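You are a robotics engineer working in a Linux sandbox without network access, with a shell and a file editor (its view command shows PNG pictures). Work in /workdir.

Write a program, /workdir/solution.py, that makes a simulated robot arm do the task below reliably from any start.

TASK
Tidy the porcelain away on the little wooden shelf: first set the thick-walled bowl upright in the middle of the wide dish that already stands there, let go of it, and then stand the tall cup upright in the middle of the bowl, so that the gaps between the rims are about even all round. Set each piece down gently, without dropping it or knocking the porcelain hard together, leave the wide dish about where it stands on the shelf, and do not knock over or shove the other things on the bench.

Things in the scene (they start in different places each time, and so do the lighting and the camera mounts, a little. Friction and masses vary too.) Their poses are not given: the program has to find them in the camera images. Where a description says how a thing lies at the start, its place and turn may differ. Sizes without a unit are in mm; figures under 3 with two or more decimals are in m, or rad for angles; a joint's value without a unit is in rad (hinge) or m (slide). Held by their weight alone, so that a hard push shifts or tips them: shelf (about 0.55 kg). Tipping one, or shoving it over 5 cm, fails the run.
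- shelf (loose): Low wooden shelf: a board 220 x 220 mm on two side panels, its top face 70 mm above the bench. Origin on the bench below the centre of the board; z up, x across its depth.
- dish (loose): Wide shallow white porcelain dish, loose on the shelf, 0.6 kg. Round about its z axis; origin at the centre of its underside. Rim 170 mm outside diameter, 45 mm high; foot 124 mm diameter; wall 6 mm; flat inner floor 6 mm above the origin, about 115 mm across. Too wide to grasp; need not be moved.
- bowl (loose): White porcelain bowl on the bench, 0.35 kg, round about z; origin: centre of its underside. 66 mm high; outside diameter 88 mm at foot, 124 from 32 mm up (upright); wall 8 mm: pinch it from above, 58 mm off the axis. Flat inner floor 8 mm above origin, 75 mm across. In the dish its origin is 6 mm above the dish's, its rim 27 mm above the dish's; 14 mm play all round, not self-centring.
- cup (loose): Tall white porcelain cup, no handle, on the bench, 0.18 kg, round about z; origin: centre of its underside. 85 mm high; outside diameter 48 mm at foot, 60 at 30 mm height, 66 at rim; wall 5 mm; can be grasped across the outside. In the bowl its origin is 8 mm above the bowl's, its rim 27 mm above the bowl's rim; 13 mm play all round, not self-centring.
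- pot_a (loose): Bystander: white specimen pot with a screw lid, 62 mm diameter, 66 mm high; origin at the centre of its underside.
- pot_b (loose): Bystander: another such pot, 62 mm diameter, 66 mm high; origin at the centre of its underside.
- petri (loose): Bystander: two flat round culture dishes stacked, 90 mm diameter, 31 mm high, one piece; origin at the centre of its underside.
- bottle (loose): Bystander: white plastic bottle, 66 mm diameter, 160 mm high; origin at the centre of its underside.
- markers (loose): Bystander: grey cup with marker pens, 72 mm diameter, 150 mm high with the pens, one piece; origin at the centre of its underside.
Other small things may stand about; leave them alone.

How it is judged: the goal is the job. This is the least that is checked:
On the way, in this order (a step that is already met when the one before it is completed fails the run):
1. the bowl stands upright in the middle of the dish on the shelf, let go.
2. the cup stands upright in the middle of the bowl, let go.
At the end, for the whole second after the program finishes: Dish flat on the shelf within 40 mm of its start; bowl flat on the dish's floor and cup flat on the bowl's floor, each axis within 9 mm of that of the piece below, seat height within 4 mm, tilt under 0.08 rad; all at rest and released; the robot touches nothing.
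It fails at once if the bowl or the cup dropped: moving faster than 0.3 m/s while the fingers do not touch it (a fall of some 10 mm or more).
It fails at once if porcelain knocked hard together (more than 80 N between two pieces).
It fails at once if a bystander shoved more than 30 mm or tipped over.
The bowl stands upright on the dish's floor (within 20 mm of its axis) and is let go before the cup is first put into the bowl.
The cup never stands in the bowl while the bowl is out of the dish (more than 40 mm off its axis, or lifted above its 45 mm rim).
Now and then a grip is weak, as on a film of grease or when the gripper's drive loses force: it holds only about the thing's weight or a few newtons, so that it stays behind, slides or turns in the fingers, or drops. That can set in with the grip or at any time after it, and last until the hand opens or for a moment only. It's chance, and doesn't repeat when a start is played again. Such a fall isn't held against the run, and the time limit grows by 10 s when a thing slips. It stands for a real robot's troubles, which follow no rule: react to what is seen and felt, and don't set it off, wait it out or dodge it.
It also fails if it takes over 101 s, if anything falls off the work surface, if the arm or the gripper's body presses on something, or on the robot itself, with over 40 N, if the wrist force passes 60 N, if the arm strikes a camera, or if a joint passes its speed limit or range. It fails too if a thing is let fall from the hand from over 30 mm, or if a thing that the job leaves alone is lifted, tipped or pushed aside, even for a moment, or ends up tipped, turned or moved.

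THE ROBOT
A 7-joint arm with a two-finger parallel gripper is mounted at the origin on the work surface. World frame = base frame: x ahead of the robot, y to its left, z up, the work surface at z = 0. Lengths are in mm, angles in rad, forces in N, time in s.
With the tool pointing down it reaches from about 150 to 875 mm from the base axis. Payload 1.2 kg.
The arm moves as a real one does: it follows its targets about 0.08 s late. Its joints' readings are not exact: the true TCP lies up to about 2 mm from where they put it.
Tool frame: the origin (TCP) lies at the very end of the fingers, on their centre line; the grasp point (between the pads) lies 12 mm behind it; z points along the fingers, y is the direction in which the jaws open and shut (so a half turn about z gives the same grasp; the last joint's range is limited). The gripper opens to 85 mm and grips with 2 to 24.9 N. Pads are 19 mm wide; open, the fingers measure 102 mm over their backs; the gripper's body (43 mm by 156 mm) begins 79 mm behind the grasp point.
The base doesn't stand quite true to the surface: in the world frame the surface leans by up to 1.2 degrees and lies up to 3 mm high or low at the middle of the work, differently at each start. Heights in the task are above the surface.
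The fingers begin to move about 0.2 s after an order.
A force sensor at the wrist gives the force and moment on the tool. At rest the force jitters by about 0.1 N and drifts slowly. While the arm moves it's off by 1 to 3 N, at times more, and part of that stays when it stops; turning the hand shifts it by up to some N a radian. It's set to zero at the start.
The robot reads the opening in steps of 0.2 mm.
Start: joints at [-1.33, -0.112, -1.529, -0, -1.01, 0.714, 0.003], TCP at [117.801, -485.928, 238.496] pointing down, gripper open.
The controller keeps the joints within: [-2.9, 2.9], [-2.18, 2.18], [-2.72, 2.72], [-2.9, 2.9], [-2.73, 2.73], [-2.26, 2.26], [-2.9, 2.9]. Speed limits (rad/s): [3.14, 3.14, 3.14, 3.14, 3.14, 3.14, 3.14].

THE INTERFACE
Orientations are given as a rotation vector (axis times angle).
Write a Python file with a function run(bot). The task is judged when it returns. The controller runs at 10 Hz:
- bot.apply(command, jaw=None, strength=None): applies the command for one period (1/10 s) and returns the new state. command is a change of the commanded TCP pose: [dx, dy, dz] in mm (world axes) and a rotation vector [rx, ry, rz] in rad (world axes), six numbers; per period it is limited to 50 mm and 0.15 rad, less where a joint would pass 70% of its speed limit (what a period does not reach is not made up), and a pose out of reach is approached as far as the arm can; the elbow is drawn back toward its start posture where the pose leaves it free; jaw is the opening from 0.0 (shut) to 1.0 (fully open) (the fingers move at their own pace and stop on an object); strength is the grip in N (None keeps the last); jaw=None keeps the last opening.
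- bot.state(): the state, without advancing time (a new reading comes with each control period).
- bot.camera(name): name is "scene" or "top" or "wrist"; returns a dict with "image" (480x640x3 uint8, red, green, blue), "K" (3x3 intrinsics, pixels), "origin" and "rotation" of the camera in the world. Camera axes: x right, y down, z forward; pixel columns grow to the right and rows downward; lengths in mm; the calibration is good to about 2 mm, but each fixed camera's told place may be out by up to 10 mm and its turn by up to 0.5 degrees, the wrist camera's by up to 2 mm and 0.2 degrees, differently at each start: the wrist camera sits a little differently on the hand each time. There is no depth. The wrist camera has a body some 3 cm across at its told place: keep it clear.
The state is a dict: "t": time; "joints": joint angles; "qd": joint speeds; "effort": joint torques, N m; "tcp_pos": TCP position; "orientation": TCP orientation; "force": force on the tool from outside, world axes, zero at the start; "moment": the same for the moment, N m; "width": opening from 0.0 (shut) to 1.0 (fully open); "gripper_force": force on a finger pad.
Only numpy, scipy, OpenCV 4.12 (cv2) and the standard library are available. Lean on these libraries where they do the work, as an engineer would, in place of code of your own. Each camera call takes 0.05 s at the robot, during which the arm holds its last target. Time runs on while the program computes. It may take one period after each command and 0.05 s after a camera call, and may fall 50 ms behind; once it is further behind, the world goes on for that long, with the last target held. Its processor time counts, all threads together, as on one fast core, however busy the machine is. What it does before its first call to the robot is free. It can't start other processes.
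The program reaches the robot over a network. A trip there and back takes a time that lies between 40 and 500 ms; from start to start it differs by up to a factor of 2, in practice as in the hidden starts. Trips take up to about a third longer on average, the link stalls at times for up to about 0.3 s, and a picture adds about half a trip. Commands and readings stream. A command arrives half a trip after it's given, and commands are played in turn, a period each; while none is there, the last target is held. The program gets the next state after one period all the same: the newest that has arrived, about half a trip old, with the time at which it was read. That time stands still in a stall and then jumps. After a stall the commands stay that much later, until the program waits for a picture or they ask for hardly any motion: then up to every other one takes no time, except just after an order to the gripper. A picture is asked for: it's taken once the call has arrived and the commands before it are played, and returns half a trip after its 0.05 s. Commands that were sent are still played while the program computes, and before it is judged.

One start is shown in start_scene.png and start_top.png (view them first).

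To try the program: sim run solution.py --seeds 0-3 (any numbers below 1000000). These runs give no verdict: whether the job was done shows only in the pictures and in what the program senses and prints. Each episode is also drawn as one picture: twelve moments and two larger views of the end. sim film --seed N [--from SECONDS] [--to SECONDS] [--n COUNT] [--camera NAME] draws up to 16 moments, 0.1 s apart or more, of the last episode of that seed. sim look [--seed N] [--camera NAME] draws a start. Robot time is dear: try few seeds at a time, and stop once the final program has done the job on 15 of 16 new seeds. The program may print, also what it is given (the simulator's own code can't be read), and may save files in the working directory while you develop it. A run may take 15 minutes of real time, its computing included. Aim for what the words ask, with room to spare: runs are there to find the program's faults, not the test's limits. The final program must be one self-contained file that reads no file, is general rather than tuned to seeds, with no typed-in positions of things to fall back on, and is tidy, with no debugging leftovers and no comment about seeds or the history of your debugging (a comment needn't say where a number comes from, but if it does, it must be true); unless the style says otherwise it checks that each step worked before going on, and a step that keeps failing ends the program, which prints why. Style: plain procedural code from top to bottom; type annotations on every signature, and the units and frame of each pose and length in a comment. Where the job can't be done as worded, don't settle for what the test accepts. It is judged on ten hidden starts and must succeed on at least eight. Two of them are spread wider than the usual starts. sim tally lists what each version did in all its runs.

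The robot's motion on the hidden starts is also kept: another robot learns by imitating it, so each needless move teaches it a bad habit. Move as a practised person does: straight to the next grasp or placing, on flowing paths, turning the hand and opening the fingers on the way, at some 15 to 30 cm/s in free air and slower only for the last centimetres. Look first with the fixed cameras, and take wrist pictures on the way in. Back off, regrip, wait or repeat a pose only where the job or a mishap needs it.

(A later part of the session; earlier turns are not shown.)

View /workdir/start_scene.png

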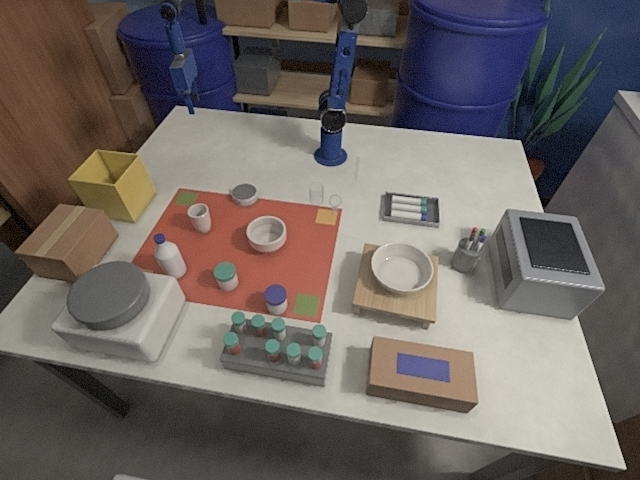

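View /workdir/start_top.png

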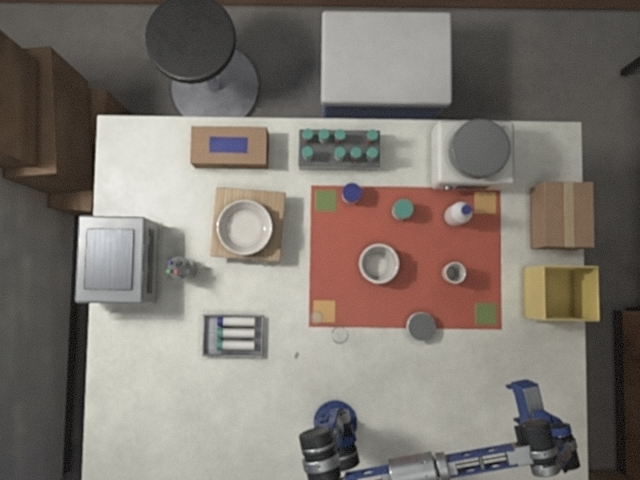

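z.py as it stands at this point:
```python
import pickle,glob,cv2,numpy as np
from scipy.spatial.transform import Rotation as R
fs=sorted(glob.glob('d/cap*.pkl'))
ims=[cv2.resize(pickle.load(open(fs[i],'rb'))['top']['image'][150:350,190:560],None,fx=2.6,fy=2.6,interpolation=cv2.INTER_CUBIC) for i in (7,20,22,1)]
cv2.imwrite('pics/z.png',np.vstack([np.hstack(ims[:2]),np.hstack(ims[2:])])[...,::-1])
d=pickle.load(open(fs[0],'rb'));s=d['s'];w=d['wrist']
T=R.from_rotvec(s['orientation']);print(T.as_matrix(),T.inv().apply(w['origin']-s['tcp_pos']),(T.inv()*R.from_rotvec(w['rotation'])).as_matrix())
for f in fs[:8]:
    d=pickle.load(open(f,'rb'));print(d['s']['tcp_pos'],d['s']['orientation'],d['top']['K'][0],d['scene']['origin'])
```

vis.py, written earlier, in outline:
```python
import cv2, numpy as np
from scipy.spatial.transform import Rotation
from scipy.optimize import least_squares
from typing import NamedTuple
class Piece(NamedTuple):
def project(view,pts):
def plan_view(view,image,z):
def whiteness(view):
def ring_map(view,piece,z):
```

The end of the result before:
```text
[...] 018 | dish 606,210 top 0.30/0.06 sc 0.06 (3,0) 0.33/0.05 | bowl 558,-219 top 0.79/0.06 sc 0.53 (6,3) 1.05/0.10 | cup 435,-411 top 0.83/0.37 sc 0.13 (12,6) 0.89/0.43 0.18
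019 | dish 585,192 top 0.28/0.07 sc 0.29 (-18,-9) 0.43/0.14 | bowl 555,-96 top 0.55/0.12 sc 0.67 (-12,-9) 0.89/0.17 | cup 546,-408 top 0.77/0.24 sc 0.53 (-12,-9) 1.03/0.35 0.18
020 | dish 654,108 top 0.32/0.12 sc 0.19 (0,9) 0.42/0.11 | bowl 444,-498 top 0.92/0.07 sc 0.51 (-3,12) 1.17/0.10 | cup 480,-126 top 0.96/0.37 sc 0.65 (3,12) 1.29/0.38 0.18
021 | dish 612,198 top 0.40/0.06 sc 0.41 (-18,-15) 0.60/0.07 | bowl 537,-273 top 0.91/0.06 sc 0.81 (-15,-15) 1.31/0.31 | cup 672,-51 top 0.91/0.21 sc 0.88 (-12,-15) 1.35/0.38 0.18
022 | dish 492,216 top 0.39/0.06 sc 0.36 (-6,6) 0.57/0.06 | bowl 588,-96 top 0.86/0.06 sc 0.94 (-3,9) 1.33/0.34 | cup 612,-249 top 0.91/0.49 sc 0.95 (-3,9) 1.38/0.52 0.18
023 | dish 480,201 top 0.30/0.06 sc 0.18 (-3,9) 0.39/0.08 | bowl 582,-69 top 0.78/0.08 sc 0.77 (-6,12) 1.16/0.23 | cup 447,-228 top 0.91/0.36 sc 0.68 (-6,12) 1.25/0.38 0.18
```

```bash
cd /workdir; cat vis.py > e1.py; cat >> e1.py <<'E'
import pickle
def down(h):
    c,s=np.cos(h),np.sin(h)
    return Rotation.from_matrix([[-c,-s,0],[-s,c,0],[0,0,-1]])
def run(bot):
    np.set_printoptions(precision=2,suppress=True,linewidth=200)
    top=bot.camera('top')
    P={}
    for p,z in ((DISH,115),(BOWL,66),(CUP,85)):
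        m=ring_map(top,p,z);i,j=np.unravel_index(m.argmax(),m.shape);P[p.name]=np.array([GRID_X[i],GRID_Y[j],z])
    s=bot.state();cur=[s['tcp_pos'].copy(),Rotation.from_rotvec(s['orientation'])]
    log=[];pics=[]
    def go(p,h,jaw=None,v=250):
        p0,r0=cur;rv=(down(h)*r0.inv()).as_rotvec()
        n=int(max(np.linalg.norm(p-p0)/v*15,np.linalg.norm(rv)/0.07,4))
        for k in range(1,n+1):
            u=k/n;u=u*u*(3-2*u)
            q=p0+(p-p0)*u;r=Rotation.from_rotvec(rv*u)*r0
            s=bot.apply(np.r_[q-cur[0],(r*cur[1].inv()).as_rotvec()],jaw=jaw)
            cur[:]=q,r;log.append((q,r.as_rotvec(),s))
    def pic(n):
        w=bot.camera('wrist');s=bot.state();pics.append((n,w,s,cur[0],cur[1].as_rotvec()))
        print(n,s['t'],s['tcp_pos']-cur[0],(Rotation.from_rotvec(s['orientation'])*cur[1].inv()).as_rotvec()*100,s['force'],s['joints'])
    def wait(n):
        for _ in range(n): s=bot.apply(np.zeros(6));log.append((cur[0],cur[1].as_rotvec(),s))
    for n,t,h,jaw in (('bowl',P['bowl']+[0,58,80],0,0.45),('cup',P['cup']+[0,0,80],-0.4,1),('dish',P['dish']+[0,58,100],0,0.1)):
        go(t,h,jaw);pic(n);wait(5);pic(n)
    pickle.dump((P,top,log,pics),open('/workdir/d/e1_%d.pkl'%(top['origin'][0]*1000),'wb'))
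E
sim run e1.py --seeds 1-2; ls d/e1*
```

```text
seed 1: ran (13.54 s)
  peaks (forces smoothed over 0.04 s; joint_speed as a share of its limit): {'wrist_N': 0.84, 'joint_speed': 0.2}
  printed:
    bowl 4.0917 [ 1.97 -2.76  4.66] [-0.01 -1.1   0.23] [ 0.01  1.09 -0.16] [-0.06 -0.07 -1.66  0.   -0.94  0.59 -0.06]
    bowl 4.875 [ 2.09 -2.52  4.72] [-0.01 -1.12  0.28] [ 0.01  1.03 -0.04] [-0.06 -0.07 -1.66  0.   -0.94  0.59 -0.06]
    cup 6.475 [ 1.07 -2.8   3.57] [-0.23 -0.94 -0.11] [ 0.55  0.76 -0.39] [-0.5  -0.17 -1.71  0.   -0.99  0.6  -0.1 ]
    cup 7.2667 [ 2.17 -2.35  4.69] [-0.43 -1.04  0.3 ] [0.56 0.79 0.05] [-0.49 -0.17 -1.71  0.   -0.99  0.6  -0.1 ]
    dish 11.3667 [ 1.92 -2.71  4.63] [-0.05 -1.08  0.27] [0.33 0.59 0.03] [ 0.53  0.48 -0.95 -0.01 -0.77  0.93  0.53]
    dish 12.1667 [ 2.49 -2.35  5.05] [ 0.03 -1.21  0.27] [ 0.22  0.36 -0.15] [ 0.53  0.48 -0.95 -0.01 -0.77  0.94  0.53]
seed 2: ran (11.02 s)
  peaks (forces smoothed over 0.04 s; joint_speed as a share of its limit): {'wrist_N': 1.02, 'joint_speed': 0.31}
  printed:
    bowl 2.9917 [-2.01 -4.19  4.58] [-0.23 -1.36 -0.3 ] [ 0.05 -0.12 -0.34] [-0.5   0.   -1.6   0.   -0.92  0.61 -0.5 ]
    bowl 3.7667 [-1.73 -4.42  4.75] [-0.29 -1.44 -0.33] [-0.03 -0.06 -0.11] [-0.5   0.   -1.59  0.   -0.92  0.61 -0.5 ]
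    cup 5.4333 [-0.53 -3.62  4.92] [-0.79 -1.33 -0.51] [-0.24  0.54  0.28] [-0.03 -0.13 -1.68 -0.01 -0.98  0.6   0.37]
    cup 6.25 [-1.65 -4.48  4.74] [-0.85 -1.22 -0.36] [0.01 0.02 0.15] [-0.04 -0.13 -1.68 -0.01 -0.98  0.6   0.37]
    dish 8.8583 [-1.85 -4.35  4.61] [-0.3  -1.43 -0.32] [ 0.11 -0.37 -0.08] [ 0.6   0.25 -1.21 -0.01 -0.86  0.81  0.61]
    dish 9.6167 [-1.76 -4.25  4.74] [-0.29 -1.44 -0.31] [ 0.01 -0.18 -0.19] [ 0.6   0.25 -1.21 -0.01 -0.86  0.81  0.61]
seed 1 drawn, picture: /workdir/pics/film_26_1.png
seed 2 drawn, picture: /workdir/pics/film_26_2.png
2 run
d/e1_386739.pkl
d/e1_409001.pkl
```

```bash
cd /workdir; cat > z.py <<'E'
import pickle,glob,cv2,numpy as np
from scipy.spatial.transform import Rotation as R
np.set_printoptions(precision=2,suppress=True,linewidth=200)
rows=[]
for f in sorted(glob.glob('d/e1*')):
    P,top,log,pics=pickle.load(open(f,'rb'))
    rows.append(np.hstack([p[1]['image'] for p in pics[::2]]))
    print(P)
    for n,w,s,c,r in pics:
        T=R.from_rotvec(s['orientation']);print(n,T.inv().apply(w['origin']-s['tcp_pos']),w['origin'],w['rotation'],list(w))
for q,r,s in log[:45]: print(round(s['t'],2),q,s['tcp_pos'],s['force'],s['joints'],round(s['width']*85,1))
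cv2.imwrite('pics/z.png',np.vstack(rows)[...,::-1])
for f in sorted(glob.glob('d/cap*'))[:8]: print(np.round(pickle.load(open(f,'rb'))['s']['joints'],4).tolist())
E
python3 z.py
```

View /workdir/pics/z.png

View /workdir/pics/film_26_1.png

```text
{'dish': array([537., 309., 115.]), 'bowl': array([ 477., -315.,   66.]), 'cup': array([492., -18.,  85.])}
bowl [ -82.1    -4.19 -152.08] [ 555.   -265.27  303.78] [ 2.06 -2.07 -0.3 ] ['image', 'K', 'origin', 'rotation']
bowl [ -83.07   -3.61 -151.88] [ 556.14 -264.85  303.82] [ 2.06 -2.07 -0.3 ] ['image', 'K', 'origin', 'rotation']
cup [ -84.1    -5.31 -151.65] [564.65 -58.44 322.84] [ 1.63 -2.47 -0.36] ['image', 'K', 'origin', 'rotation']
cup [ -83.09   -3.56 -151.96] [563.51 -57.09 322.91] [ 1.63 -2.47 -0.36] ['image', 'K', 'origin', 'rotation']
dish [ -82.51   -4.43 -151.67] [615.48 358.41 372.45] [ 2.06 -2.07 -0.3 ] ['image', 'K', 'origin', 'rotation']
dish [ -83.08   -3.63 -151.88] [616.1  359.3  372.82] [ 2.06 -2.07 -0.3 ] ['image', 'K', 'origin', 'rotation']
{'dish': array([633., 312., 115.]), 'bowl': array([510., -87.,  66.]), 'cup': array([ 417., -225.,   85.])}
bowl [ -82.45   -4.42 -151.95] [592.76 -35.99 303.5 ] [ 2.06 -2.06 -0.31] ['image', 'K', 'origin', 'rotation']
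bowl [ -83.08   -3.65 -151.88] [593.47 -34.94 303.52] [ 2.07 -2.06 -0.31] ['image', 'K', 'origin', 'rotation']
cup [ -82.82   -2.6  -150.91] [ 491.87 -262.19  320.26] [ 1.63 -2.46 -0.37] ['image', 'K', 'origin', 'rotation']
cup [ -83.08   -3.64 -151.87] [ 492.8  -262.18  322.49] [ 1.64 -2.46 -0.37] ['image', 'K', 'origin', 'rotation']
dish [ -82.36   -4.01 -151.7 ] [715.64 363.57 372.21] [ 2.07 -2.06 -0.31] ['image', 'K', 'origin', 'rotation']
dish [ -83.05   -3.65 -151.85] [716.71 364.18 372.89] [ 2.07 -2.06 -0.3 ] ['image', 'K', 'origin', 'rotation']
0.28 [ 116.56 -482.38  233.59] [ 115.67 -483.44  233.79] [0.08 0.12 0.03] [-1.33 -0.11 -1.53  0.   -1.02  0.71  0.  ] 85.0
0.38 [ 119.18 -479.36  233.  ] [ 115.67 -483.44  233.79] [-0.21  0.16 -0.2 ] [-1.33 -0.11 -1.53  0.   -1.02  0.71  0.  ] 85.0
0.5 [ 123.42 -474.47  232.06] [ 116.46 -483.19  234.25] [-0.3   0.87  0.29] [-1.33 -0.11 -1.53 -0.   -1.02  0.71  0.  ] 85.0
0.6 [ 129.19 -467.83  230.78] [ 119.51 -481.71  235.76] [-0.16  0.21 -0.05] [-1.32 -0.12 -1.54 -0.   -1.02  0.71  0.  ] 81.5
0.69 [ 136.37 -459.55  229.18] [ 123.85 -478.24  236.03] [-0.11  0.32 -0.98] [-1.31 -0.12 -1.55 -0.   -1.02  0.71 -0.  ] 70.9
0.79 [ 144.87 -449.75  227.28] [ 129.73 -471.62  235.34] [-0.36  0.39 -0.04] [-1.3  -0.14 -1.56 -0.   -1.02  0.7  -0.01] 58.0
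0.89 [ 154.59 -438.55  225.12] [ 136.99 -463.55  234.07] [-0.33 -0.09  0.1 ] [-1.28 -0.15 -1.57 -0.   -1.02  0.7  -0.01] 44.9
0.99 [ 165.43 -426.06  222.71] [ 145.53 -453.88  232.36] [ 0.12 -0.18  0.47] [-1.26 -0.17 -1.59 -0.   -1.03  0.69 -0.02] 39.0
1.08 [ 177.28 -412.41  220.07] [ 154.37 -443.64  230.57] [-1.1   0.64  0.48] [-1.23 -0.19 -1.61  0.   -1.04  0.68 -0.02] 38.3
1.19 [ 190.04 -397.7   217.23] [ 163.69 -431.91  228.32] [-0.83  0.19 -0.61] [-1.21 -0.21 -1.63  0.   -1.04  0.68 -0.03] 38.3
1.3 [ 203.61 -382.06  214.21] [ 176.9  -418.85  225.63] [0.37 0.54 2.25] [-1.17 -0.23 -1.65  0.   -1.05  0.67 -0.03] 38.3
1.4 [ 217.9  -365.6   211.03] [ 189.07 -404.06  222.86] [ 1.    0.8  -0.61] [-1.13 -0.25 -1.67  0.   -1.06  0.66 -0.04] 38.3
1.47 [ 232.79 -348.44  207.71] [ 197.84 -393.5   220.92] [ 0.84  1.68 -1.46] [-1.1  -0.26 -1.69  0.   -1.06  0.65 -0.04] 38.3
1.6 [ 248.19 -330.69  204.28] [ 215.97 -371.48  216.88] [-0.89  2.99 -1.98] [-1.04 -0.29 -1.71  0.   -1.07  0.65 -0.04] 38.3
1.7 [ 264.   -312.48  200.77] [ 229.7  -356.34  213.84] [-1.23 -0.64 -0.63] [-1.   -0.31 -1.73  0.   -1.08  0.64 -0.04] 38.3
1.79 [ 280.11 -293.92  197.18] [ 243.75 -340.18  210.78] [-1.6   2.06  0.88] [-0.95 -0.32 -1.75  0.   -1.08  0.63 -0.04] 38.3
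1.89 [ 296.42 -275.12  193.55] [ 258.96 -321.89  207.31] [-0.6   0.3   1.81] [-0.89 -0.33 -1.76  0.   -1.08  0.63 -0.04] 38.3
1.99 [ 312.83 -256.2   189.89] [ 274.96 -303.64  203.79] [-0.22  0.69 -0.13] [-0.83 -0.34 -1.78  0.   -1.09  0.62 -0.03] 38.3
2.09 [ 329.25 -237.29  186.24] [ 291.09 -285.02  200.18] [ 1.36  0.7  -0.61] [-0.77 -0.35 -1.79  0.   -1.09  0.61 -0.03] 38.3
2.19 [ 345.56 -218.49  182.61] [ 306.98 -265.85  196.45] [ 2.14  2.94 -1.28] [-0.71 -0.35 -1.8   0.   -1.09  0.61 -0.02] 38.3
2.29 [ 361.67 -199.93  179.02] [ 323.17 -246.89  193.45] [2.02 1.33 1.42] [-0.65 -0.35 -1.8   0.   -1.08  0.6  -0.02] 38.3
2.39 [ 377.47 -181.72  175.5 ] [ 339.64 -228.21  190.48] [1.23 1.44 1.47] [-0.59 -0.35 -1.81  0.   -1.08  0.6  -0.01] 38.3
2.49 [ 392.87 -163.97  172.08] [ 355.76 -209.54  186.91] [ 1.17  1.51 -0.03] [-0.53 -0.34 -1.81  0.   -1.07  0.59 -0.01] 38.3
2.6 [ 407.76 -146.81  168.76] [ 371.9  -189.01  181.45] [-0.61  1.92  1.  ] [-0.47 -0.32 -1.81  0.   -1.06  0.59 -0.  ] 38.3
2.69 [ 422.05 -130.35  165.58] [ 384.98 -171.89  176.65] [ 0.21 -0.25  1.02] [-0.42 -0.31 -1.8   0.   -1.05  0.59 -0.  ] 38.3
2.78 [ 435.62 -114.71  162.56] [ 398.8  -155.63  173.28] [0.15 1.18 2.63] [-0.37 -0.29 -1.8   0.   -1.04  0.59 -0.  ] 38.3
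2.9 [ 448.38 -100.    159.72] [ 415.83 -135.35  169.48] [-0.65  1.34  0.15] [-0.31 -0.26 -1.79  0.   -1.03  0.59 -0.  ] 38.3
2.99 [460.23 -86.35 157.08] [ 428.65 -119.71  166.67] [-1.16  0.37 -0.5 ] [-0.27 -0.24 -1.78  0.   -1.02  0.58 -0.01] 38.3
3.09 [471.07 -73.86 154.67] [ 441.58 -104.91  163.77] [-0.25  0.68 -2.12] [-0.23 -0.22 -1.76  0.   -1.01  0.58 -0.01] 38.3
3.19 [480.79 -62.66 152.5 ] [453.96 -90.56 161.06] [ 1.24  0.57 -1.64] [-0.2  -0.19 -1.75  0.   -1.    0.59 -0.02] 38.3
3.29 [489.29 -52.86 150.61] [465.05 -77.62 158.57] [ 0.9   1.91 -1.16] [-0.16 -0.17 -1.74  0.   -0.99  0.59 -0.02] 38.3
3.39 [496.48 -44.58 149.01] [475.86 -66.38 156.64] [ 0.61 -0.22 -0.18] [-0.14 -0.15 -1.72  0.   -0.98  0.59 -0.03] 38.3
3.5 [502.24 -37.94 147.73] [486.77 -56.3  155.17] [-0.5   0.99 -0.67] [-0.11 -0.13 -1.7   0.   -0.97  0.59 -0.04] 38.3
3.6 [506.48 -33.05 146.78] [495.11 -48.46 153.82] [ 0.22  0.57 -1.61] [-0.1  -0.11 -1.69  0.   -0.96  0.59 -0.05] 38.3
3.7 [509.1  -30.03 146.2 ] [501.77 -42.   152.58] [-0.07  0.4  -1.26] [-0.08 -0.09 -1.68  0.   -0.95  0.59 -0.05] 38.3
3.79 [510. -29. 146.] [506.4  -37.37 151.67] [ 0.87  1.17 -0.05] [-0.07 -0.08 -1.67  0.   -0.95  0.59 -0.06] 38.3
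4.18 [510. -29. 146.] [512.02 -31.76 150.71] [ 0.06  0.93 -0.06] [-0.06 -0.07 -1.66  0.   -0.94  0.59 -0.06] 38.3
4.27 [510. -29. 146.] [512.02 -31.76 150.71] [ 0.08  0.93 -0.09] [-0.06 -0.07 -1.66  0.   -0.94  0.59 -0.06] 38.3
4.37 [510. -29. 146.] [512.06 -31.76 150.71] [0.   0.95 0.03] [-0.06 -0.07 -1.66  0.   -0.94  0.59 -0.06] 38.3
4.49 [510. -29. 146.] [512.07 -31.69 150.71] [-0.06  1.12 -0.16] [-0.06 -0.07 -1.66  0.   -0.94  0.59 -0.06] 38.3
4.58 [510. -29. 146.] [512.08 -31.62 150.71] [ 0.03  0.94 -0.04] [-0.06 -0.07 -1.66  0.   -0.94  0.59 -0.06] 38.3
4.98 [508.43 -32.3  146.32] [512.09 -31.51 150.71] [-0.2   0.72 -0.03] [-0.06 -0.07 -1.66  0.   -0.94  0.59 -0.06] 38.3
5.08 [504.07 -41.49 147.21] [512.1  -31.51 150.71] [-0.21  1.13 -0.07] [-0.06 -0.07 -1.66  0.   -0.94  0.59 -0.06] 38.3
5.17 [497.43 -55.5  148.57] [512.14 -33.02 150.73] [0.17 0.91 0.22] [-0.06 -0.07 -1.66  0.   -0.94  0.59 -0.06] 38.3
5.26 [489.   -73.25 150.29] [510.45 -39.38 152.6 ] [ 0.31  2.06 -1.83] [-0.07 -0.07 -1.66  0.   -0.95  0.59 -0.06] 39.2
[-1.3269, -0.1078, -1.5338, 0.0029, -1.0158, 0.7118, 0.0034]
[-1.3329, -0.1078, -1.5338, 0.0001, -1.0156, 0.7112, 0.0029]
[-1.3269, -0.1078, -1.5338, 0.003, -1.0158, 0.714, 0.0032]
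[-1.3269, -0.1079, -1.5295, 0.0033, -1.0157, 0.7113, 0.0025]
[-1.333, -0.1078, -1.5338, 0.0028, -1.0157, 0.7114, 0.0034]
[-1.3271, -0.1079, -1.5295, 0.0029, -1.0158, 0.7161, 0.0035]
[-1.3268, -0.1079, -1.5295, 0.0001, -1.0158, 0.7137, 0.003]
[-1.3329, -0.1078, -1.5338, 0.0001, -1.0157, 0.7112, 0.0034]
```

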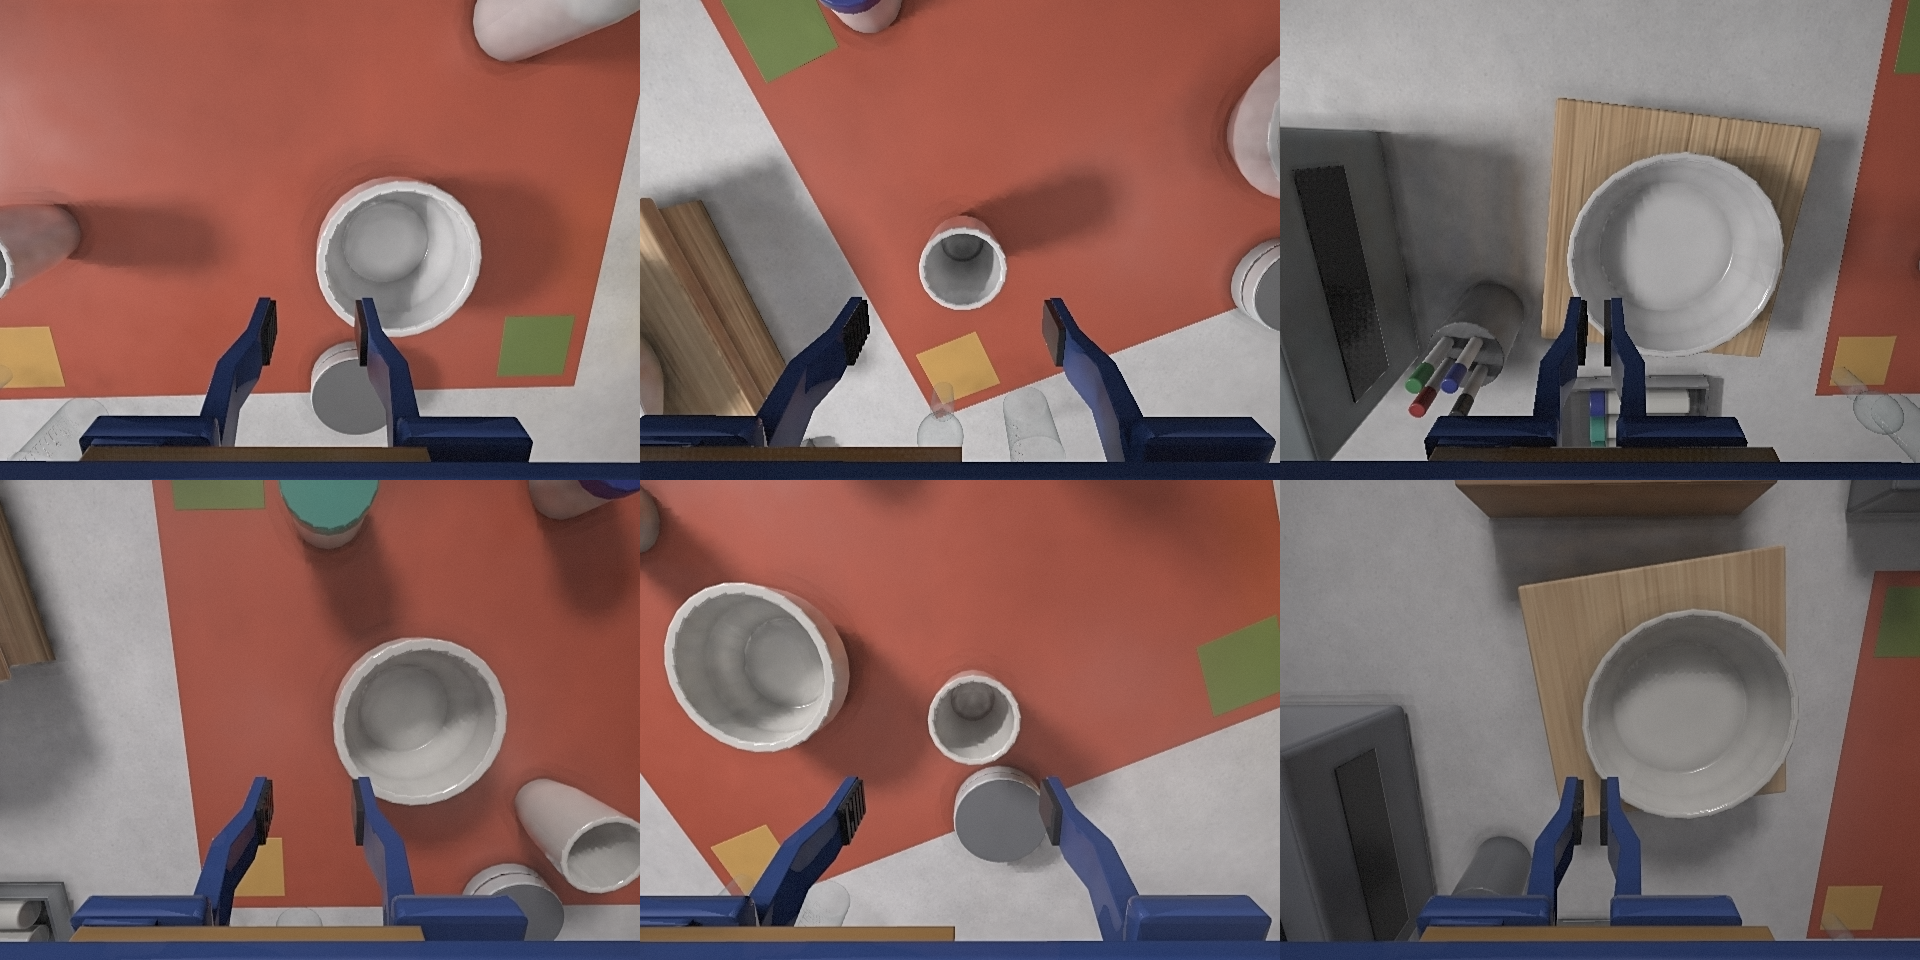

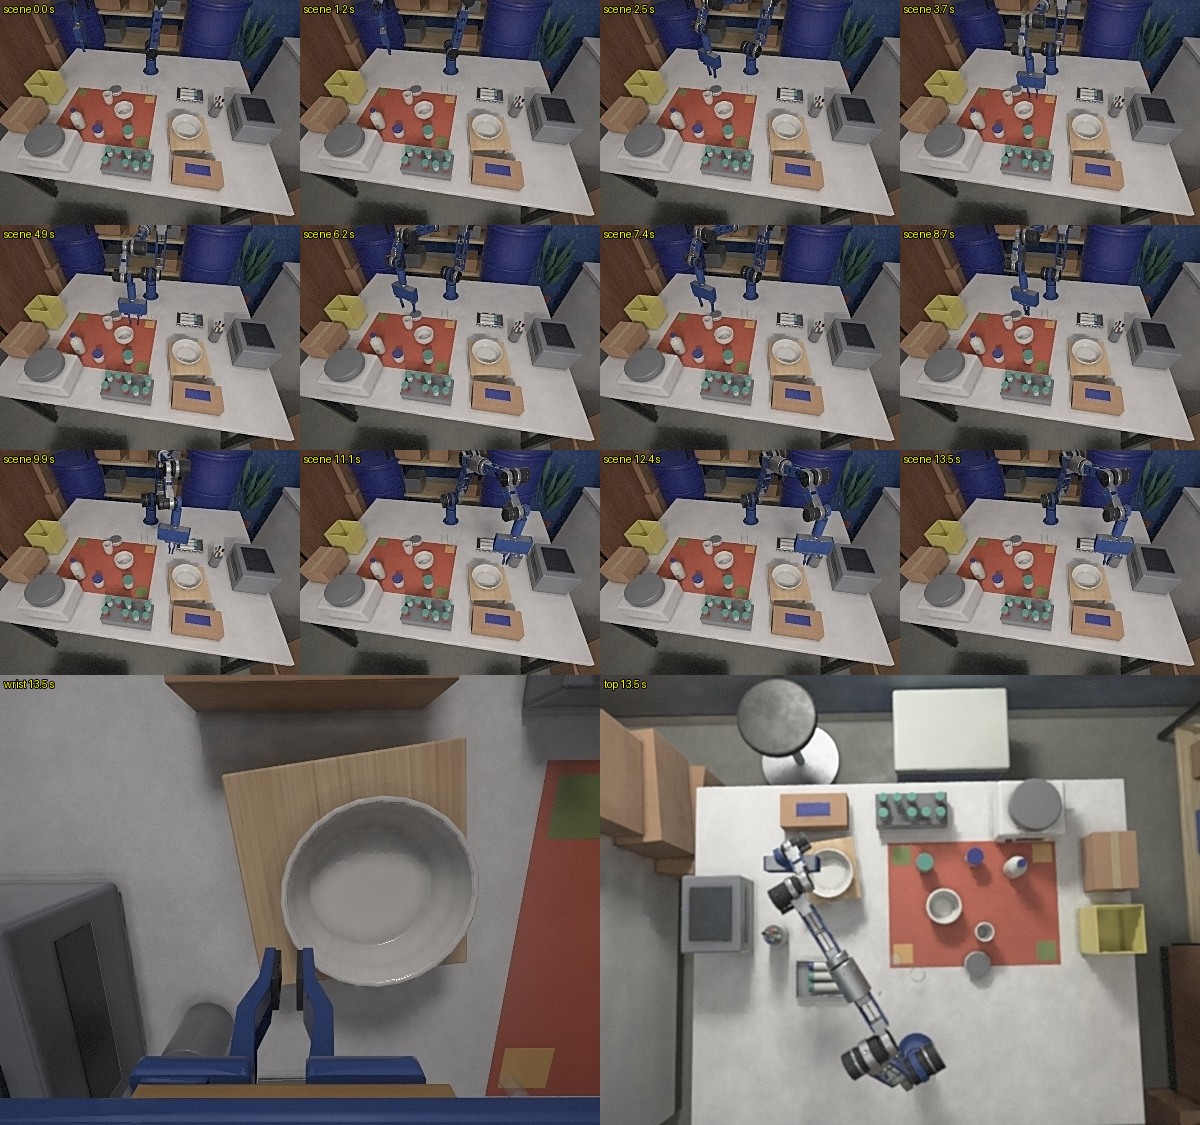

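```bash
cd /workdir; cat >> vis.py <<'E'

def sample(image,px):
    flat=px.reshape(px.shape[0],-1,2).astype(np.float32)
    return cv2.remap(image,flat,None,cv2.INTER_LINEAR,borderMode=cv2.BORDER_CONSTANT,borderValue=np.nan).reshape(px.shape[:-1])
def wrist_whiteness(view):
    img=cv2.GaussianBlur(view['image'],(0,0),0.9)
    r,g,b=cv2.split(img.astype(np.float32))
    w=np.log(np.minimum(np.minimum(r,g),b)+20)
    hand=((b>1.35*r+4)|(np.maximum(r,b)<32)).astype(np.uint8)
    w[cv2.dilate(hand,np.ones((7,7)))>0]=np.nan
    return w
def spokes(axis,n):
    a=np.arange(n)*2*np.pi/n
    u=np.cross(axis,[0,1,0]);u/=np.linalg.norm(u)
    return np.outer(np.cos(a),u)+np.outer(np.sin(a),np.cross(axis,u))
def coarse(view,w,piece,centres,axis):
    radii=piece.radius+np.array([2.5,-piece.wall/2,-piece.wall-2.5])
    ring=spokes(axis,40)[:,None]*radii[:,None]
    v=sample(w,project(view,centres[:,None,None]+ring))
    st=np.clip((v[...,1:2]-v[...,::2])/0.06,-1,1)
    sc=np.nansum(st.sum(-1)+st.min(-1),axis=1)
    return centres[sc.argmax()],sc.max()/120
def refine(view,w,piece,centre,axis,tilt=False,dbg=None):
    for reach in (3.0,2.0,1.5):
        d=spokes(axis,120);offs=np.arange(-reach-0.5,reach+0.51,0.25)
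        P=[];Rr=[]
        for radius,sign in ((piece.radius,-1),(piece.radius-piece.wall,1)):
            v=sample(w,project(view,centre+d[:,None]*(radius+offs)[:,None]))
            g=sign*(v[:,4:]-v[:,:-4])
            ok=np.isfinite(g).all(1);g=np.nan_to_num(g);k=g.argmax(1)
            ok&=(g.max(1)>0.025)&(k>0)&(k<g.shape[1]-1)
            P.append((centre+d*(radius+offs[2:-2][k])[:,None])[ok]);Rr.append(np.full(ok.sum(),radius))
        rays=np.vstack(P)-view['origin'];Rr=np.concatenate(Rr)
        if len(Rr)<20: return centre,axis,0,0
        def un(x):
            n=axis+(x[3]*d[0]+x[4]*d[30])/100 if tilt else axis
            return x[:3],n/np.linalg.norm(n)
        def res(x):
            c,n=un(x)
            hit=view['origin']+rays*(((c-view['origin'])@n)/(rays@n))[:,None]
            return np.linalg.norm(hit-c,axis=1)-Rr
        f=least_squares(res,np.r_[centre,0,0][:5 if tilt else 3],loss='cauchy',f_scale=0.5,xtol=1e-4,ftol=1e-4)
        centre,axis=un(f.x)
    if dbg is not None:
        for p,e in zip(project(view,rays+view['origin']),f.fun): cv2.circle(dbg,tuple(np.int32(p*2+.5)),1,(0,255,0) if abs(e)<0.8 else (255,0,0),-1)
    out=Rr==piece.radius
    return centre,axis,(abs(f.fun)<0.8).sum()/240,(round(float(np.median(f.fun[out])),2),round(float(np.median(f.fun[~out])),2))
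def fit(view,piece,guess,search,dbg=None,tilt=False):
    w=wrist_whiteness(view);g=np.arange(-search,search+.1,2.0)
    cs=guess+np.stack(np.meshgrid(g,g,[0]),-1).reshape(-1,3)
    c,sc=coarse(view,w,piece,cs,np.array([0,0,1.]))
    return (sc,)+refine(view,w,piece,c,np.array([0,0,1.]),tilt,dbg)
E
cat > t2.py <<'E'
from vis import *
import pickle,glob,time
np.set_printoptions(precision=3,suppress=True,linewidth=200)
rows=[]
for f in sorted(glob.glob('d/e1*')):
    P,top,log,pics=pickle.load(open(f,'rb'));row=[]
    for k,(n,w,s,c,r) in enumerate(pics):
        p={'dish':DISH,'bowl':BOWL,'cup':CUP}[n];dbg=cv2.resize(w['image'],None,fx=2,fy=2)
        t=time.process_time();o=fit(w,p,P[n],34,dbg);t=time.process_time()-t
        print(n,P[n],o,round(t,3),fit(w,p,P[n],34,tilt=True)[1:3])
        u,v=np.int32(project(w,o[1])*2)
        if k%2==0: row.append(dbg[v-240:v+240,u-260:u+260])
        if n=='cup' : print('  bowl from cup',fit(w,BOWL,P['bowl'],34))
    rows.append(np.hstack(row))
cv2.imwrite('pics/z.png',np.vstack(rows)[...,::-1])
E
python3 t2.py
```

View /workdir/pics/z.png

```text
bowl [ 477. -315.   66.] (np.float32(0.55077344), array([ 465.749, -321.092,   58.779]), array([0., 0., 1.]), np.float64(0.7708333333333334), (-0.2, 0.29)) 0.032 (array([ 465.907, -321.163,   59.18 ]), array([ 0.001, -0.011,  1.   ]))
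bowl [ 477. -315.   66.] (np.float32(0.546411), array([ 465.748, -321.11 ,   58.844]), array([0., 0., 1.]), np.float64(0.7875), (-0.21, 0.28)) 0.028 (array([ 465.911, -321.227,   59.156]), array([ 0.003, -0.014,  1.   ]))
cup [492. -18.  85.] (np.float32(1.0), array([479.699, -21.85 ,  80.361]), array([0., 0., 1.]), np.float64(0.9625), (-0.24, 0.25)) 0.026 (array([479.738, -21.887,  80.516]), array([-0.005, -0.007,  1.   ]))
  bowl from cup (np.float32(0.17981656), array([ 467.801, -322.119,   27.   ]), array([0., 0., 1.]), np.float64(0.17083333333333334), (0.01, nan))
cup [492. -18.  85.] (np.float32(1.0), array([479.758, -21.993,  80.463]), array([0., 0., 1.]), np.float64(0.9583333333333334), (-0.25, 0.23)) 0.026 (array([479.815, -22.06 ,  80.679]), array([-0.007, -0.007,  1.   ]))
  bowl from cup (np.float32(0.19300584), array([ 468.063, -321.955,   27.503]), array([0., 0., 1.]), np.float64(0.16666666666666666), (0.0, nan))
dish [537. 309. 115.] (np.float32(0.6859672), array([522.177, 302.208, 113.836]), array([0., 0., 1.]), np.float64(0.55), (-0.07, 0.52)) 0.025 (array([522.208, 302.323, 114.383]), array([-0.006, -0.005,  1.   ]))
dish [537. 309. 115.] (np.float32(0.6755224), array([522.167, 302.162, 113.865]), array([0., 0., 1.]), np.float64(0.5708333333333333), (-0.21, 0.54)) 0.027 (array([522.142, 302.219, 114.31 ]), array([-0.005, -0.003,  1.   ]))
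bowl [510. -87.  66.] (np.float32(0.8831589), array([ 518.708, -104.419,   66.84 ]), array([0., 0., 1.]), np.float64(0.8416666666666667), (-0.18, 0.09)) 0.024 (array([ 518.757, -104.694,   65.697]), array([0.028, 0.002, 1.   ]))
bowl [510. -87.  66.] (np.float32(0.8739992), array([ 518.653, -104.441,   66.773]), array([0., 0., 1.]), np.float64(0.825), (-0.22, 0.22)) 0.026 (array([ 518.819, -104.717,   65.769]), array([ 0.028, -0.   ,  1.   ]))
cup [ 417. -225.   85.] (np.float32(1.0), array([ 424.474, -241.998,   85.647]), array([0., 0., 1.]), np.float64(0.9791666666666666), (-0.24, 0.24)) 0.025 (array([ 424.407, -241.894,   85.097]), array([0.019, 0.012, 1.   ]))
  bowl from cup (np.float32(0.91548765), array([ 516.895, -103.301,   65.612]), array([0., 0., 1.]), np.float64(0.7708333333333334), (-0.26, 0.25))
cup [ 417. -225.   85.] (np.float32(1.0), array([ 424.468, -241.984,   85.67 ]), array([0., 0., 1.]), np.float64(0.9875), (-0.22, 0.24)) 0.027 (array([ 424.427, -241.906,   85.185]), array([0.017, 0.013, 1.   ]))
  bowl from cup (np.float32(0.91511637), array([ 516.894, -103.299,   65.621]), array([0., 0., 1.]), np.float64(0.7625), (-0.31, 0.23))
dish [633. 312. 115.] (np.float32(0.38717726), array([637.42 , 295.514, 110.289]), array([0., 0., 1.]), np.float64(0.5458333333333333), (-0.13, 0.25)) 0.026 (array([639.25 , 295.249, 109.73 ]), array([ 0.05 , -0.009,  0.999]))
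dish [633. 312. 115.] (np.float32(0.42183095), array([637.355, 295.534, 110.292]), array([0., 0., 1.]), np.float64(0.5458333333333333), (-0.14, 0.26)) 0.03 (array([639.272, 295.243, 109.598]), array([ 0.054, -0.006,  0.999]))
numpy/_core/fromnumeric.py:3860: RuntimeWarning: Mean of empty slice.
  return _methods._mean(a, axis=axis, dtype=dtype,
numpy/_core/_methods.py:144: RuntimeWarning: invalid value encountered in scalar divide
  ret = ret.dtype.type(ret / rcount)
```

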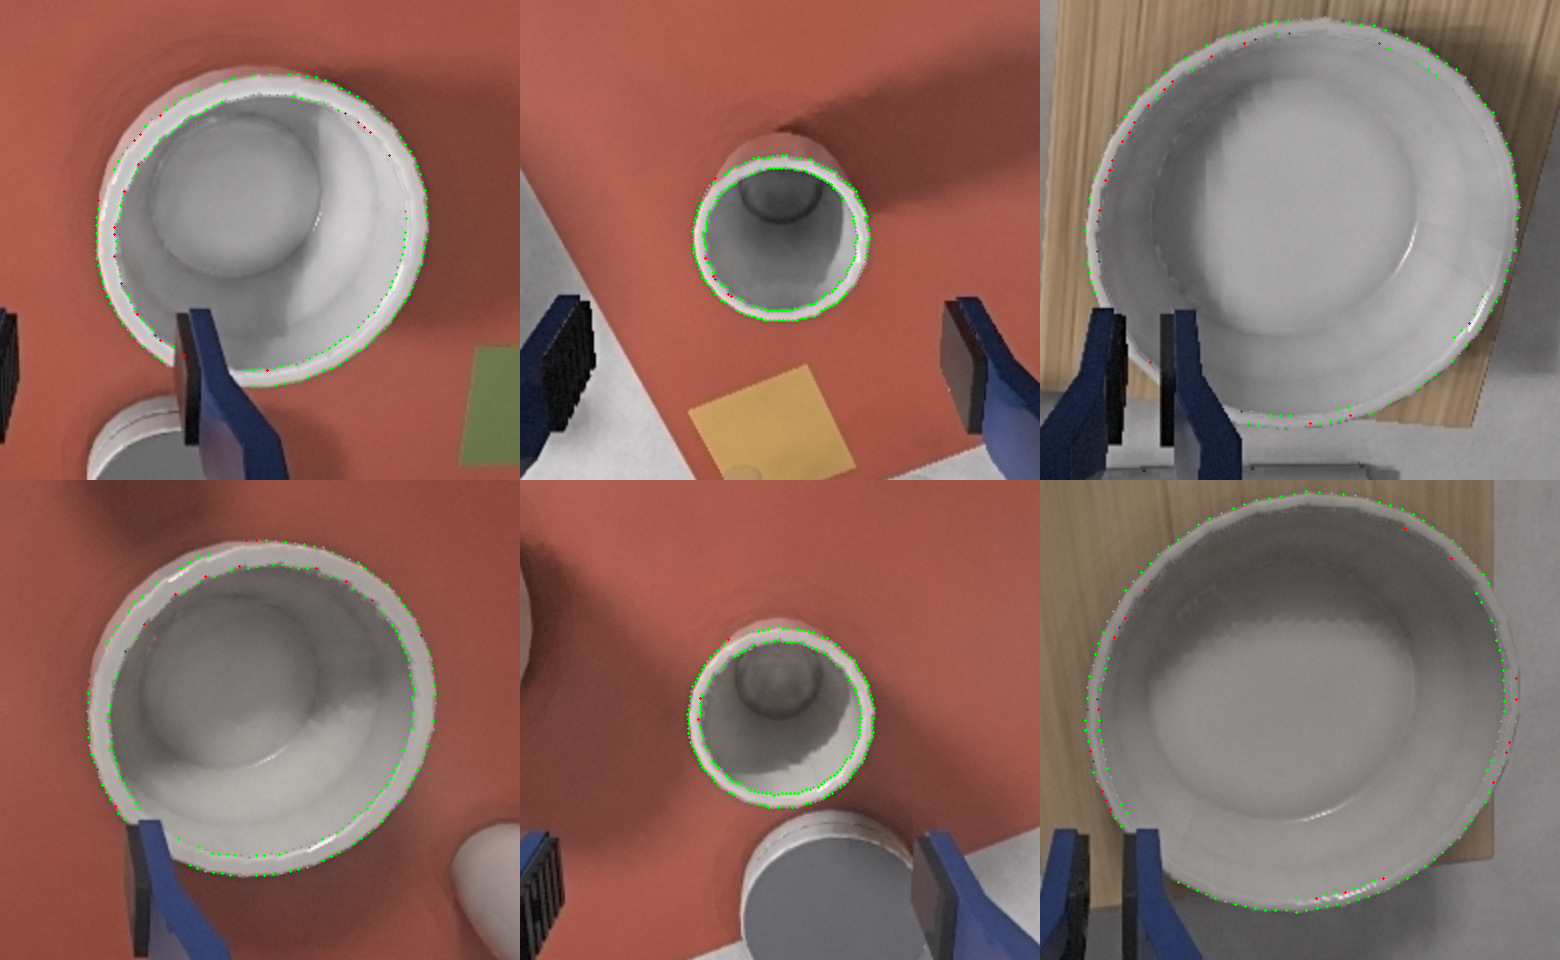

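```bash
cd /workdir; cat >> vis.py <<'E'

LEVELS=np.arange(30,181,15)
def clutter(view):
    img=cv2.GaussianBlur(view['image'],(0,0),1.0).astype(np.float32)+5
    chroma=np.log(img[...,::2]/img[...,1:2]);lum=np.log(img.sum(-1))
    flat=plan_view(view,np.dstack([chroma,lum]),0)[::4,::4].reshape(-1,3)
    flat=flat[flat[:,2]>0]
    h,ea,eb=np.histogram2d(flat[:,0],flat[:,1],bins=(40,40),range=((-1.5,1.5),(-1.5,1.5)))
    return chroma,lum,flat
E
cat > t3.py <<'E'
from vis import *
import pickle,glob,time
fs=sorted(glob.glob('d/cap*.pkl'))
rows=[]
for i in (7,20):
    d=pickle.load(open(fs[i],'rb'))
    rows.append(np.hstack([cv2.addWeighted(plan_view(d['top'],d['top']['image'],z),.5,plan_view(d['scene'],d['scene']['image'],z),.5,0) for z in (0,80,120,160)]))
cv2.imwrite('pics/z.png',np.vstack(rows)[...,::-1])
for i in (7,20,1,19):
  d=pickle.load(open(fs[i],'rb'))
  for n in ('top','scene'):
    p=plan_view(d[n],cv2.cvtColor(cv2.GaussianBlur(d[n]['image'],(0,0),1),cv2.COLOR_RGB2HSV),0)
    print(i,n,[p[int((x-60)/3),int((y+690)/3)].tolist() for x,y in ((350,-100),(450,-300),(150,300),(150,-300),(450,-650),(600,-650))])
E
python3 t3.py
```

View /workdir/pics/z.png

```text
7 top [[5, 111, 156], [5, 118, 148], [24, 6, 214], [15, 8, 131], [21, 92, 159], [15, 76, 123]]
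7 scene [[5, 143, 160], [5, 155, 150], [13, 14, 196], [13, 18, 130], [21, 116, 169], [15, 100, 125]]
20 top [[5, 125, 145], [5, 122, 138], [27, 13, 189], [23, 16, 158], [23, 98, 159], [15, 64, 120]]
20 scene [[5, 148, 157], [5, 146, 155], [23, 18, 183], [23, 19, 161], [23, 110, 156], [15, 87, 135]]
1 top [[5, 127, 162], [5, 131, 164], [24, 7, 189], [25, 9, 179], [26, 113, 133], [13, 86, 149]]
1 scene [[5, 154, 144], [5, 151, 144], [10, 10, 158], [12, 12, 151], [24, 118, 149], [13, 99, 119]]
19 top [[5, 123, 149], [5, 128, 144], [7, 13, 175], [7, 14, 163], [19, 108, 149], [14, 80, 121]]
19 scene [[5, 145, 156], [5, 147, 149], [6, 15, 173], [6, 16, 161], [19, 135, 113], [15, 94, 120]]
```

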